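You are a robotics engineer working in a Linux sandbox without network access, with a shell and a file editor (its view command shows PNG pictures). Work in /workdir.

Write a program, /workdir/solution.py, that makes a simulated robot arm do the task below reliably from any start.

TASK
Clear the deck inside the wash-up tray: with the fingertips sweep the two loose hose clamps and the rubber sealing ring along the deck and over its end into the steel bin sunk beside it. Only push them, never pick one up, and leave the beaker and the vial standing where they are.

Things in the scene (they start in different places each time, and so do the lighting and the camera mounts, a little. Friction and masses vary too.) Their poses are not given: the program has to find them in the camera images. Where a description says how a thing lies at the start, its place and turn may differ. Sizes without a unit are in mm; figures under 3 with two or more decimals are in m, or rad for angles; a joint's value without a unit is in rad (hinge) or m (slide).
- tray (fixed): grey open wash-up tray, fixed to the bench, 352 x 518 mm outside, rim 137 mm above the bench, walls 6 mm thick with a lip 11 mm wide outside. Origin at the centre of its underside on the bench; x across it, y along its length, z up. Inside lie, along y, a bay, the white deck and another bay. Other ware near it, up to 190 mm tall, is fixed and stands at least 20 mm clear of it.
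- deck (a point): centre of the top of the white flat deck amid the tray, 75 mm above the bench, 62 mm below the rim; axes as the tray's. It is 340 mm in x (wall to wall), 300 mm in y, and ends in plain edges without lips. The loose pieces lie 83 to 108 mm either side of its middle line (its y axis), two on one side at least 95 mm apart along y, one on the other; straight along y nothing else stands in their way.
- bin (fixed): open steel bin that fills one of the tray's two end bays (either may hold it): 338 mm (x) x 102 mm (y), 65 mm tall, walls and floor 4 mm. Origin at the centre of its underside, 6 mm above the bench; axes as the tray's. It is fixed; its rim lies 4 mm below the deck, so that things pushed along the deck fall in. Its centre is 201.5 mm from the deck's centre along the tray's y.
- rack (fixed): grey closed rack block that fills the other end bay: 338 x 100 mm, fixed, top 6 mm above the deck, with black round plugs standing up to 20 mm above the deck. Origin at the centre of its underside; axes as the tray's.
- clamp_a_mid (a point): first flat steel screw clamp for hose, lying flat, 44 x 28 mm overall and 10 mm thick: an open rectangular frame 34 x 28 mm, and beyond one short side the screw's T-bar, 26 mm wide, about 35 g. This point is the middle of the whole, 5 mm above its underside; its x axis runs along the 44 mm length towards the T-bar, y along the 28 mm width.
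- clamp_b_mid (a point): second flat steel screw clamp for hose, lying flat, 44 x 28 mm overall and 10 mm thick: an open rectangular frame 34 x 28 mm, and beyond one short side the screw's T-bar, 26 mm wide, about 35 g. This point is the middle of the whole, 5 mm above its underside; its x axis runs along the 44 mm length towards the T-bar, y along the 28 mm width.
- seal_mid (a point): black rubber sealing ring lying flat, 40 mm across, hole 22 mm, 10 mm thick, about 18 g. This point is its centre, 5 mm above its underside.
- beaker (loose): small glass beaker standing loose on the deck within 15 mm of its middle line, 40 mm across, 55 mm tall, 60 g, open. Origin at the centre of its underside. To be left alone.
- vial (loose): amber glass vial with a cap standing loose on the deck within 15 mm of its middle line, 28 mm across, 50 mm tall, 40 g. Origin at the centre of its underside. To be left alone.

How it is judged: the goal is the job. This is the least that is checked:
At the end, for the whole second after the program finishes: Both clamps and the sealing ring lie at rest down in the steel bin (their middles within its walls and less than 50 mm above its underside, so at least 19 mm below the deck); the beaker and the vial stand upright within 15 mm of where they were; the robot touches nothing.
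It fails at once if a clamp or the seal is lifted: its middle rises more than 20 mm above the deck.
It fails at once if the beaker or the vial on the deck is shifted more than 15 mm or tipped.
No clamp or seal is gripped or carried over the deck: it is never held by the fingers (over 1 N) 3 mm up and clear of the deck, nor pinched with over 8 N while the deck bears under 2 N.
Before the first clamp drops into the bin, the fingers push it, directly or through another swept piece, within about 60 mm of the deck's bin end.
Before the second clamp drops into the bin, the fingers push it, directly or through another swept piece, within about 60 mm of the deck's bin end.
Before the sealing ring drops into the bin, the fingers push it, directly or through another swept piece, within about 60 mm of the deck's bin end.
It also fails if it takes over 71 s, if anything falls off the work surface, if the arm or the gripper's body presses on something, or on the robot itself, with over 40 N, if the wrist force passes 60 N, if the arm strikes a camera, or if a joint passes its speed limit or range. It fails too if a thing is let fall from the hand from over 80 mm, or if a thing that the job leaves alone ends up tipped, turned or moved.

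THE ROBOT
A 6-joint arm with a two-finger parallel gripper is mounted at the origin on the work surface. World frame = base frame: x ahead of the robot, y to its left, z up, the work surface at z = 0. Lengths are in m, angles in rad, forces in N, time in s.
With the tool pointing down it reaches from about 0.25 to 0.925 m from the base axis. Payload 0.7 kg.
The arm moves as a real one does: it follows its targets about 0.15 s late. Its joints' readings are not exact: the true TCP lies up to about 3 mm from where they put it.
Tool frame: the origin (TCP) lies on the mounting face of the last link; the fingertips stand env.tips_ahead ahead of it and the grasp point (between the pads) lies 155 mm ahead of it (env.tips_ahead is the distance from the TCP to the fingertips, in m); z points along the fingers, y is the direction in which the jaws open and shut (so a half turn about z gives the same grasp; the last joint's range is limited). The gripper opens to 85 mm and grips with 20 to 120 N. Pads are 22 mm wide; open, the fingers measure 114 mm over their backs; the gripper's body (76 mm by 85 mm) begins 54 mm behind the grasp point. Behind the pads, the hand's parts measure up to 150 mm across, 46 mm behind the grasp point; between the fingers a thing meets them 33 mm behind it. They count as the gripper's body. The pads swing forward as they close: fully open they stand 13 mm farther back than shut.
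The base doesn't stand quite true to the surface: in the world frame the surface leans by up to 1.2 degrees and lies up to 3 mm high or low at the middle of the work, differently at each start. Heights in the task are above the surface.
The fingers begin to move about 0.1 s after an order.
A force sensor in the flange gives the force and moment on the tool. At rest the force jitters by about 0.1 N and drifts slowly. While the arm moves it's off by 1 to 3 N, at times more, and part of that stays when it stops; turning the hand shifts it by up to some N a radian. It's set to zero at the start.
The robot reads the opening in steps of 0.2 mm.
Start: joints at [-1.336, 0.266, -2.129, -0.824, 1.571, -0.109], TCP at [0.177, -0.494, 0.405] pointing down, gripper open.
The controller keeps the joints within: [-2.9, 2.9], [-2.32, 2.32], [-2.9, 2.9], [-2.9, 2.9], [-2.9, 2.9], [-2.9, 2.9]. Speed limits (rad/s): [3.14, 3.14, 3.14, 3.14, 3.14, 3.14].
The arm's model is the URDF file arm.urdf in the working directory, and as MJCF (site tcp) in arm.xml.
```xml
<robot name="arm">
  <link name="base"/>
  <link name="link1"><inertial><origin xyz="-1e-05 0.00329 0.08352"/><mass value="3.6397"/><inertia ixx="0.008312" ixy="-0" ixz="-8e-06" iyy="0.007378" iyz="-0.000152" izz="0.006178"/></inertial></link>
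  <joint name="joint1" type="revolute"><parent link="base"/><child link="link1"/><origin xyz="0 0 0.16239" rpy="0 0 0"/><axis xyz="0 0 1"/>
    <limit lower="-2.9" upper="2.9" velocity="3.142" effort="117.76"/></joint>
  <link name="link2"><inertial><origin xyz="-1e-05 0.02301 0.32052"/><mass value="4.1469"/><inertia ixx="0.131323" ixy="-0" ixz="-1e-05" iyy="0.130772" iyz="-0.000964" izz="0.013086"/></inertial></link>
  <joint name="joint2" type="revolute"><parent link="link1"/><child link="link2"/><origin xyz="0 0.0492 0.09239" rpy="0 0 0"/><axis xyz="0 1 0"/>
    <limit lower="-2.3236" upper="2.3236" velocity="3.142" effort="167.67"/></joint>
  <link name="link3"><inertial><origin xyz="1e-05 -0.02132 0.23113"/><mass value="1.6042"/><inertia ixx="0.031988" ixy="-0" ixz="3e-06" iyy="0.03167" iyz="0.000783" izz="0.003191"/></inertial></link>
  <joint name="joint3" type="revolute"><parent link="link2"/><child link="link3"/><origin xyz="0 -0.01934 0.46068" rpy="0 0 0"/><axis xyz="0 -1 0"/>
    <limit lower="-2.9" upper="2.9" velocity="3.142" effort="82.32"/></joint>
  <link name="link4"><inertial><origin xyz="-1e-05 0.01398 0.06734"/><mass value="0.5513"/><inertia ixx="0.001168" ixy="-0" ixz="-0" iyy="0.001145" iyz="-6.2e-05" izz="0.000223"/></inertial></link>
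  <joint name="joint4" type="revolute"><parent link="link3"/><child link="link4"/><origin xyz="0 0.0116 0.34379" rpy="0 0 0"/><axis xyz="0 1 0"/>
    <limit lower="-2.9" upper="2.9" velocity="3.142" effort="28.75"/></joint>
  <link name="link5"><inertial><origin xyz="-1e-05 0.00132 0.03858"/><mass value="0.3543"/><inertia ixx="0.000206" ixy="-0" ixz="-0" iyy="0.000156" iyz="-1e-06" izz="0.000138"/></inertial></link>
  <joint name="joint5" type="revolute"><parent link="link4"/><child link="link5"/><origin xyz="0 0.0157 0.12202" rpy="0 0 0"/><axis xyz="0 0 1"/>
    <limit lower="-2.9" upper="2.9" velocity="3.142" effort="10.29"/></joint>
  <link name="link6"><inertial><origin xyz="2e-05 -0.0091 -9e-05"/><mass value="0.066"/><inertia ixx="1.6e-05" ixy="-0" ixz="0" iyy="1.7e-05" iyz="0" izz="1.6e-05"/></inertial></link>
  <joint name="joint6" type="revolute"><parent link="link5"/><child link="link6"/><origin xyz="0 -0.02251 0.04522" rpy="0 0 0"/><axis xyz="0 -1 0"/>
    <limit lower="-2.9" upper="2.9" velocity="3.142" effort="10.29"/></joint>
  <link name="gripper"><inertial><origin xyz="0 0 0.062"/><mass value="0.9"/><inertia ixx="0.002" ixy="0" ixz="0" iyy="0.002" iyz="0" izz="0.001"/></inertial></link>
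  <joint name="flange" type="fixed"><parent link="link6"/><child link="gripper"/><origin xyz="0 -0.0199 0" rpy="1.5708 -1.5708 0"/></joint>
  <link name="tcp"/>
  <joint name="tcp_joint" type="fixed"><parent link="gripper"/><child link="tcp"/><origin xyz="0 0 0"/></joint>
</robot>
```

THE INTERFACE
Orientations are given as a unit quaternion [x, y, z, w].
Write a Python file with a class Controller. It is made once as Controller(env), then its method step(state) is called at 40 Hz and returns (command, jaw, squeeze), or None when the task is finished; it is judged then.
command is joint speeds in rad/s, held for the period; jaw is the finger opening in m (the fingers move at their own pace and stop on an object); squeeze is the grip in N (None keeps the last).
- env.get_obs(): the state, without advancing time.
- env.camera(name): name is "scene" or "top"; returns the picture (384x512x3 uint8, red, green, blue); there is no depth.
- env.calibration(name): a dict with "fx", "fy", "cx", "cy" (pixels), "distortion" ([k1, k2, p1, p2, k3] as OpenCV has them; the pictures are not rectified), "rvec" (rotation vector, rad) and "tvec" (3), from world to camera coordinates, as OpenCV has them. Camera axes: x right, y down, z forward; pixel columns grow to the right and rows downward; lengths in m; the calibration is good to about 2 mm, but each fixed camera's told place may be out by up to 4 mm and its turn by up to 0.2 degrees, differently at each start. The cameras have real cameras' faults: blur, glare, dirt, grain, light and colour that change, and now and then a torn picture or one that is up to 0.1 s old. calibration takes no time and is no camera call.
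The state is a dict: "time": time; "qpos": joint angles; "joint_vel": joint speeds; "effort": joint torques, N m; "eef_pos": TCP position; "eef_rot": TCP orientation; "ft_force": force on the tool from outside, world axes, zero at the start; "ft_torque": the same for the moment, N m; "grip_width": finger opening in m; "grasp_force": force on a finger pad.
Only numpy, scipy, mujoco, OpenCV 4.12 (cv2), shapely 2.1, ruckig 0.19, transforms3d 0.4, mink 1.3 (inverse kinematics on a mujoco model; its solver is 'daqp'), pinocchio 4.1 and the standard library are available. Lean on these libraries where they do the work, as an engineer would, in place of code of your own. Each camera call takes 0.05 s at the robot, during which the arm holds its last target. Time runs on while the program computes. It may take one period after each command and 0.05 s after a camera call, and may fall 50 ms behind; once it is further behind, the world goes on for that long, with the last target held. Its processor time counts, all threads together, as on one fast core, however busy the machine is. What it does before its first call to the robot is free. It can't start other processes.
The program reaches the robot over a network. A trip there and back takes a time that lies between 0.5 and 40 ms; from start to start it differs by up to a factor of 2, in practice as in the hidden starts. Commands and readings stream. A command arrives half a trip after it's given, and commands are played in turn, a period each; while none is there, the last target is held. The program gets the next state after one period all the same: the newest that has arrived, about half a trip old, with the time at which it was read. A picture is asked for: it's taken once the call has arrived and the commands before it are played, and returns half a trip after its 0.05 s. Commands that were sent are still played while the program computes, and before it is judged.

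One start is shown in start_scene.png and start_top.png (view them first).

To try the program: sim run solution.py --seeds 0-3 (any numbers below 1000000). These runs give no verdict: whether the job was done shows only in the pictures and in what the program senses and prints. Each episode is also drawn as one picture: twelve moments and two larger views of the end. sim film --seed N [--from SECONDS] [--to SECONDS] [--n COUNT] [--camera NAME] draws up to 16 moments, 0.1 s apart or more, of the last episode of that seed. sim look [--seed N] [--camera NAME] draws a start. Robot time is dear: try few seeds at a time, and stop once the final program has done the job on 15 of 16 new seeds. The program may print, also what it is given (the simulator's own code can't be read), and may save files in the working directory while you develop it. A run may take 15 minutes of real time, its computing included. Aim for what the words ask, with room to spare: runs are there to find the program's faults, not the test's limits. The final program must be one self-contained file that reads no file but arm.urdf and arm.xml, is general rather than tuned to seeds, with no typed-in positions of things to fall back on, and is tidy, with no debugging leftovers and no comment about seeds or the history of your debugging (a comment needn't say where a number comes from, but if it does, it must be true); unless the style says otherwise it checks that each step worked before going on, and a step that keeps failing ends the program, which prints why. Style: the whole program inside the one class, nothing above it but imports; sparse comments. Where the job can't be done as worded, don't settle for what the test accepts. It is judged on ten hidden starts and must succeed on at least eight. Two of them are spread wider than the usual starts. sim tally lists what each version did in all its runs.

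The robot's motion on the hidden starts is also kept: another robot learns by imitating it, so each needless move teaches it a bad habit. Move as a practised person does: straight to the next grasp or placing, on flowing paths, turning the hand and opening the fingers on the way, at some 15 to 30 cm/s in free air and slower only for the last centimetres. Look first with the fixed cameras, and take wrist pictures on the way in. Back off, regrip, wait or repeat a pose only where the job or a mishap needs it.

View /workdir/start_scene.png

View /workdir/start_top.png

```bash
cd /workdir; ls -la; cat arm.xml; sim --help; nproc
```

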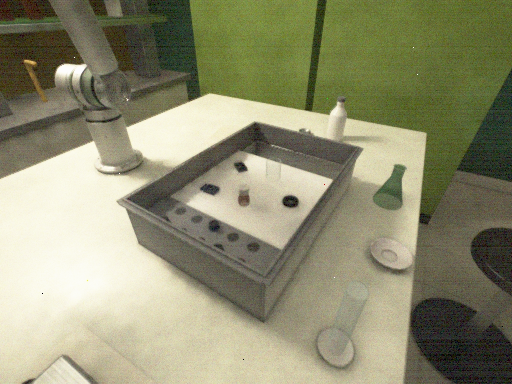

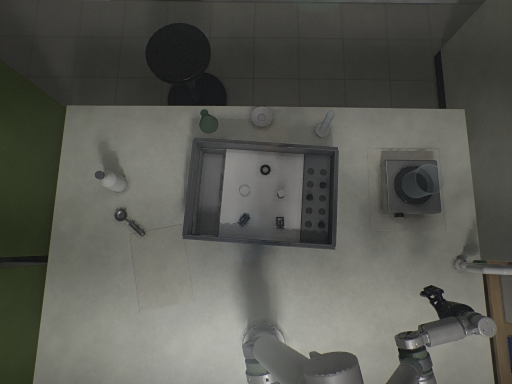

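```text
total 608
drwxr-xr-x  3 agent agent   4096 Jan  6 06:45 .
drwxr-xr-x 23 root  root    4096 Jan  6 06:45 ..
-rw-r--r--  1 agent agent   3024 Jan  1  1970 arm.urdf
-rw-r--r--  1 agent agent   2065 Jan  1  1970 arm.xml
drwxr-xr-x  2 agent agent   4096 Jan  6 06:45 pics
-rw-r--r--  1 agent agent 383983 Jan  1  1970 start_scene.png
-rw-r--r--  1 agent agent 216994 Jan  1  1970 start_top.png
<mujoco model="arm">
  <compiler angle="radian" eulerseq="XYZ"/>
  <worldbody>
    <body name="link1" pos="0 0 0.16239" euler="0 0 0">
      <joint name="joint1" axis="0 0 1" range="-2.9 2.9" armature="2.61"/>
      <inertial pos="-1e-05 0.00329 0.08352" mass="3.6397" fullinertia="0.008312 0.007378 0.006178 -0 -8e-06 -0.000152"/>
      <body name="link2" pos="0 0.0492 0.09239" euler="0 0 0">
        <joint name="joint2" axis="0 1 0" range="-2.3236 2.3236" armature="4.22"/>
        <inertial pos="-1e-05 0.02301 0.32052" mass="4.1469" fullinertia="0.131323 0.130772 0.013086 -0 -1e-05 -0.000964"/>
        <body name="link3" pos="0 -0.01934 0.46068" euler="0 0 0">
          <joint name="joint3" axis="0 -1 0" range="-2.9 2.9" armature="0.944"/>
          <inertial pos="1e-05 -0.02132 0.23113" mass="1.6042" fullinertia="0.031988 0.03167 0.003191 -0 3e-06 0.000783"/>
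          <body name="link4" pos="0 0.0116 0.34379" euler="0 0 0">
            <joint name="joint4" axis="0 1 0" range="-2.9 2.9" armature="0.153"/>
            <inertial pos="-1e-05 0.01398 0.06734" mass="0.5513" fullinertia="0.001168 0.001145 0.000223 -0 -0 -6.2e-05"/>
            <body name="link5" pos="0 0.0157 0.12202" euler="0 0 0">
              <joint name="joint5" axis="0 0 1" range="-2.9 2.9" armature="0.0351"/>
              <inertial pos="-1e-05 0.00132 0.03858" mass="0.3543" fullinertia="0.000206 0.000156 0.000138 -0 -0 -1e-06"/>
              <body name="link6" pos="0 -0.02251 0.04522" euler="0 0 0">
                <joint name="joint6" axis="0 -1 0" range="-2.9 2.9" armature="0.0277"/>
                <inertial pos="2e-05 -0.0091 -9e-05" mass="0.066" fullinertia="1.6e-05 1.7e-05 1.6e-05 -0 0 0"/>
                <body name="gripper" pos="0 -0.0199 0" euler="1.5708 -1.5708 0">
                  <inertial pos="0 0 0.062" mass="0.9" diaginertia="0.002 0.002 0.001"/>
                  <site name="tcp" pos="0 0 0"/>
                </body>
              </body>
            </body>
          </body>
        </body>
      </body>
    </body>
  </worldbody>
</mujoco>usage: sim [-h] {run,look,film,tally} ...

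positional arguments:
  {run,look,film,tally}

options:
  -h, --help            show this help message and exit
4
```

```bash
cd /workdir; sim run --help; sim look --help; sim film --help; sim tally --help; ls pics; cat arm.urdf | head -5; python -c "import cv2,mujoco;print(cv2.__version__,mujoco.__version__)"; python -c "import matplotlib; print('mpl')"
```

```text
usage: sim run [-h] [--seeds SEEDS] [--film] program

positional arguments:
  program

options:
  -h, --help     show this help message and exit
  --seeds SEEDS
  --film
usage: sim look [-h] [--seed SEED] [--camera CAMERA]

options:
  -h, --help       show this help message and exit
  --seed SEED
  --camera CAMERA
usage: sim film [-h] [--seed SEED] [--from START] [--to STOP] [--n N]
                [--camera CAMERA]

options:
  -h, --help       show this help message and exit
  --seed SEED
  --from START
  --to STOP
  --n N
  --camera CAMERA
usage: sim tally [-h] [program]

positional arguments:
  program

options:
  -h, --help  show this help message and exit
<robot name="arm">
  <link name="base"/>
  <link name="link1"><inertial><origin xyz="-1e-05 0.00329 0.08352"/><mass value="3.6397"/><inertia ixx="0.008312" ixy="-0" ixz="-8e-06" iyy="0.007378" iyz="-0.000152" izz="0.006178"/></inertial></link>
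  <joint name="joint1" type="revolute"><parent link="base"/><child link="link1"/><origin xyz="0 0 0.16239" rpy="0 0 0"/><axis xyz="0 0 1"/>
    <limit lower="-2.9" upper="2.9" velocity="3.142" effort="117.76"/></joint>
4.12.0 3.10.0
Traceback (most recent call last):
  File "<string>", line 1, in <module>
    import matplotlib; print('mpl')
    ^^^^^^^^^^^^^^^^^
ModuleNotFoundError: No module named 'matplotlib'
```

```bash
cd /workdir; mkdir -p dev data; cat > dev/probe.py <<'E'
import numpy as np, pickle, time, os
class Controller:
    def __init__(self, env):
        self.env=env
        d={'cal':{n:env.calibration(n) for n in('top','scene')},'top':[],'scene':[]}
        for i in range(4):
            for n in('top','scene'): d[n].append(env.camera(n))
        d['obs']=env.get_obs(); d['tips']=env.tips_ahead
        print(d['cal'],d['obs'],d['tips'],[a for a in dir(env) if a[0]!='_'])
        k=len(os.listdir('/workdir/data'))
        pickle.dump(d,open('/workdir/data/p_%d.pkl'%(abs(int(d['cal']['top']['tvec'][0]*1e7))),'wb'))
        print('saved',abs(int(d['cal']['top']['tvec'][0]*1e7)))
    def step(self,s): return None
E
sim run dev/probe.py --seeds 0-3; ls data pics; sim look --seed 4; ls pics
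```

```text
seed 0: ran (1.77 s)
  peaks (forces smoothed over 0.04 s; joint_speed as a share of its limit): {'wrist_N': 0.02, 'joint_speed': 0.0}
  printed:
    {'top': {'fx': 312.56, 'fy': 312.12, 'cx': 259.212, 'cy': 193.892, 'distortion': array([-0.05513,  0.06234, -0.00062,  0.00087, -0.02063]), 'rvec': array([ 2.13449541, -2.11029036,  0.17874219]), 'tvec': array([-0.00278746,  0.55672167,  1.13380966])}, 'scene': {'fx': 263.6088888888889, 'fy': 263.6088888888889, 'cx': 255.5, 'cy': 191.5, 'distortion': array([-0.0091,  0.0116,  0.    ,  0.    ,  0.    ]), 'rvec': array([ 2.12576076,  0.60427306, -0.29738321]), 'tvec': array([-0.46538967, -0.11335094,  0.98937902])}} {'time': 0.475, 'qpos': array([-1.33609533,  0.26620153, -2.12907247, -0.82313288,  1.57079802,
           -0.10910217]), 'joint_vel': array([ 1.89629055e-04, -1.20921311e-04, -7.97823477e-04,  1.10384369e-03,
           -2.97739802e-04, -9.54179177e-06]), 'effort': array([ -0.04939478, -23.57062027,   9.32857277,  -2.45327563,
            -0.05099001,  -0.04914483]), 'eef_pos': array([ 0.1769355 , -0.49418823,  0.40419036]), 'eef_rot': array([ 8.17639750e-01, -5.75729787e-01, -5.03796536e-04, -4.45312374e-04]), 'ft_force': array([ 0.04504443, -0.16676551, -0.31860585]), 'ft_torque': array([-0.00793606, -0.00398237,  0.00571218]), 'grasp_force': 0.0, 'grip_width': 0.085466} 0.1734 ['MotionError', 'calibration', 'camera', 'get_obs', 'tips_ahead']
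    saved 27874
seed 1: ran (1.78 s)
  peaks (forces smoothed over 0.04 s; joint_speed as a share of its limit): {'wrist_N': 0.02, 'joint_speed': 0.0}
  printed:
    {'top': {'fx': 312.56, 'fy': 312.12, 'cx': 259.212, 'cy': 193.892, 'distortion': array([-0.05513,  0.06234, -0.00062,  0.00087, -0.02063]), 'rvec': array([ 2.16433705, -2.12788785,  0.2108323 ]), 'tvec': array([-0.01650017,  0.56243782,  1.12061823])}, 'scene': {'fx': 263.6088888888889, 'fy': 263.6088888888889, 'cx': 255.5, 'cy': 191.5, 'distortion': array([-0.0091,  0.0116,  0.    ,  0.    ,  0.    ]), 'rvec': array([ 2.19397805,  0.53639565, -0.30098285]), 'tvec': array([-0.49695901, -0.11030123,  0.95398496])}} {'time': 0.4833, 'qpos': array([-1.33610861,  0.26620778, -2.129067  , -0.82313515,  1.57079701,
           -0.10910438]), 'joint_vel': array([ 0.00057887, -0.00033977, -0.00040821,  0.00149269,  0.00033187,
           -0.00021473]), 'effort': array([  0.32545865, -16.67291554,  12.50766439,  -2.42268354,
             0.04413434,   0.07182632]), 'eef_pos': array([ 0.17692951, -0.49419316,  0.40418966]), 'eef_rot': array([ 8.17636562e-01, -5.75734314e-01, -5.03571750e-04, -4.44447505e-04]), 'ft_force': array([ 0.05831704, -0.19305331, -0.06318454]), 'ft_torque': array([ 0.00637102, -0.00418785,  0.00356902]), 'grasp_force': 0.0, 'grip_width': 0.085466} 0.1734 ['MotionError', 'calibration', 'camera', 'get_obs', 'tips_ahead']
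    saved 165001
seed 2: ran (1.79 s)
  peaks (forces smoothed over 0.04 s; joint_speed as a share of its limit): {'wrist_N': 0.02, 'joint_speed': 0.0}
  printed:
    {'top': {'fx': 312.56, 'fy': 312.12, 'cx': 259.212, 'cy': 193.892, 'distortion': array([-0.05513,  0.06234, -0.00062,  0.00087, -0.02063]), 'rvec': array([ 2.10456229, -2.10725785,  0.14547553]), 'tvec': array([0.02984369, 0.54922587, 1.11186651])}, 'scene': {'fx': 263.6088888888889, 'fy': 263.6088888888889, 'cx': 255.5, 'cy': 191.5, 'distortion': array([-0.0091,  0.0116,  0.    ,  0.    ,  0.    ]), 'rvec': array([ 2.12582129,  0.55416927, -0.25869523]), 'tvec': array([-0.4999245 , -0.08139593,  0.93512605])}} {'time': 0.4917, 'qpos': array([-1.33609688,  0.26620079, -2.12906771, -0.82313662,  1.5707997 ,
           -0.10910311]), 'joint_vel': array([-1.38613364e-05, -2.04977304e-04,  6.12166950e-04,  4.58299566e-04,
           -3.32899835e-04, -8.08568718e-04]), 'effort': array([-2.16021218e-01, -2.35798487e+01,  1.26325062e+01, -2.51889296e+00,
            2.13177506e-02, -7.41754709e-02]), 'eef_pos': array([ 0.17693514, -0.4941899 ,  0.40419327]), 'eef_rot': array([ 8.17639574e-01, -5.75730042e-01, -4.99777813e-04, -4.42893981e-04]), 'ft_force': array([ 0.01425944, -0.15052381,  0.09710002]), 'ft_torque': array([ 0.00423576,  0.00666042, -0.00285174]), 'grasp_force': 0.0, 'grip_width': 0.085466} 0.1734 ['MotionError', 'calibration', 'camera', 'get_obs', 'tips_ahead']
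    saved 298436
seed 3: ran (1.79 s)
  peaks (forces smoothed over 0.04 s; joint_speed as a share of its limit): {'wrist_N': 0.02, 'joint_speed': 0.0}
  printed:
    {'top': {'fx': 312.56, 'fy': 312.12, 'cx': 259.212, 'cy': 193.892, 'distortion': array([-0.05513,  0.06234, -0.00062,  0.00087, -0.02063]), 'rvec': array([ 2.14839869, -2.11843963,  0.15665753]), 'tvec': array([-0.00802533,  0.53618796,  1.15169947])}, 'scene': {'fx': 263.6088888888889, 'fy': 263.6088888888889, 'cx': 255.5, 'cy': 191.5, 'distortion': array([-0.0091,  0.0116,  0.    ,  0.    ,  0.    ]), 'rvec': array([ 2.13825502,  0.58802238, -0.27458588]), 'tvec': array([-0.48339988, -0.10038309,  0.95130609])}} {'time': 0.4917, 'qpos': array([-1.33608839,  0.26620477, -2.12907467, -0.82313589,  1.5708115 ,
           -0.10909965]), 'joint_vel': array([-1.70712122e-04, -8.08948875e-04,  5.59615007e-04,  1.51186361e-04,
            8.37291490e-05,  8.77396643e-05]), 'effort': array([ -0.35896372, -23.90722269,   9.1670319 ,  -2.5861604 ,
             0.06571253,  -0.05593228]), 'eef_pos': array([ 0.17693948, -0.49418683,  0.40418829]), 'eef_rot': array([ 8.17641018e-01, -5.75727984e-01, -5.00254183e-04, -4.51170820e-04]), 'ft_force': array([-0.00185796, -0.13058628, -0.14020222]), 'ft_torque': array([-0.00536367, -0.00065938, -0.00708813]), 'grasp_force': 0.0, 'grip_width': 0.085466} 0.1734 ['MotionError', 'calibration', 'camera', 'get_obs', 'tips_ahead']
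    saved 80253
4 run
data:
p_165001.pkl
p_27874.pkl
p_298436.pkl
p_80253.pkl

pics:
picture: /workdir/pics/look_1.png
look_1.png
```

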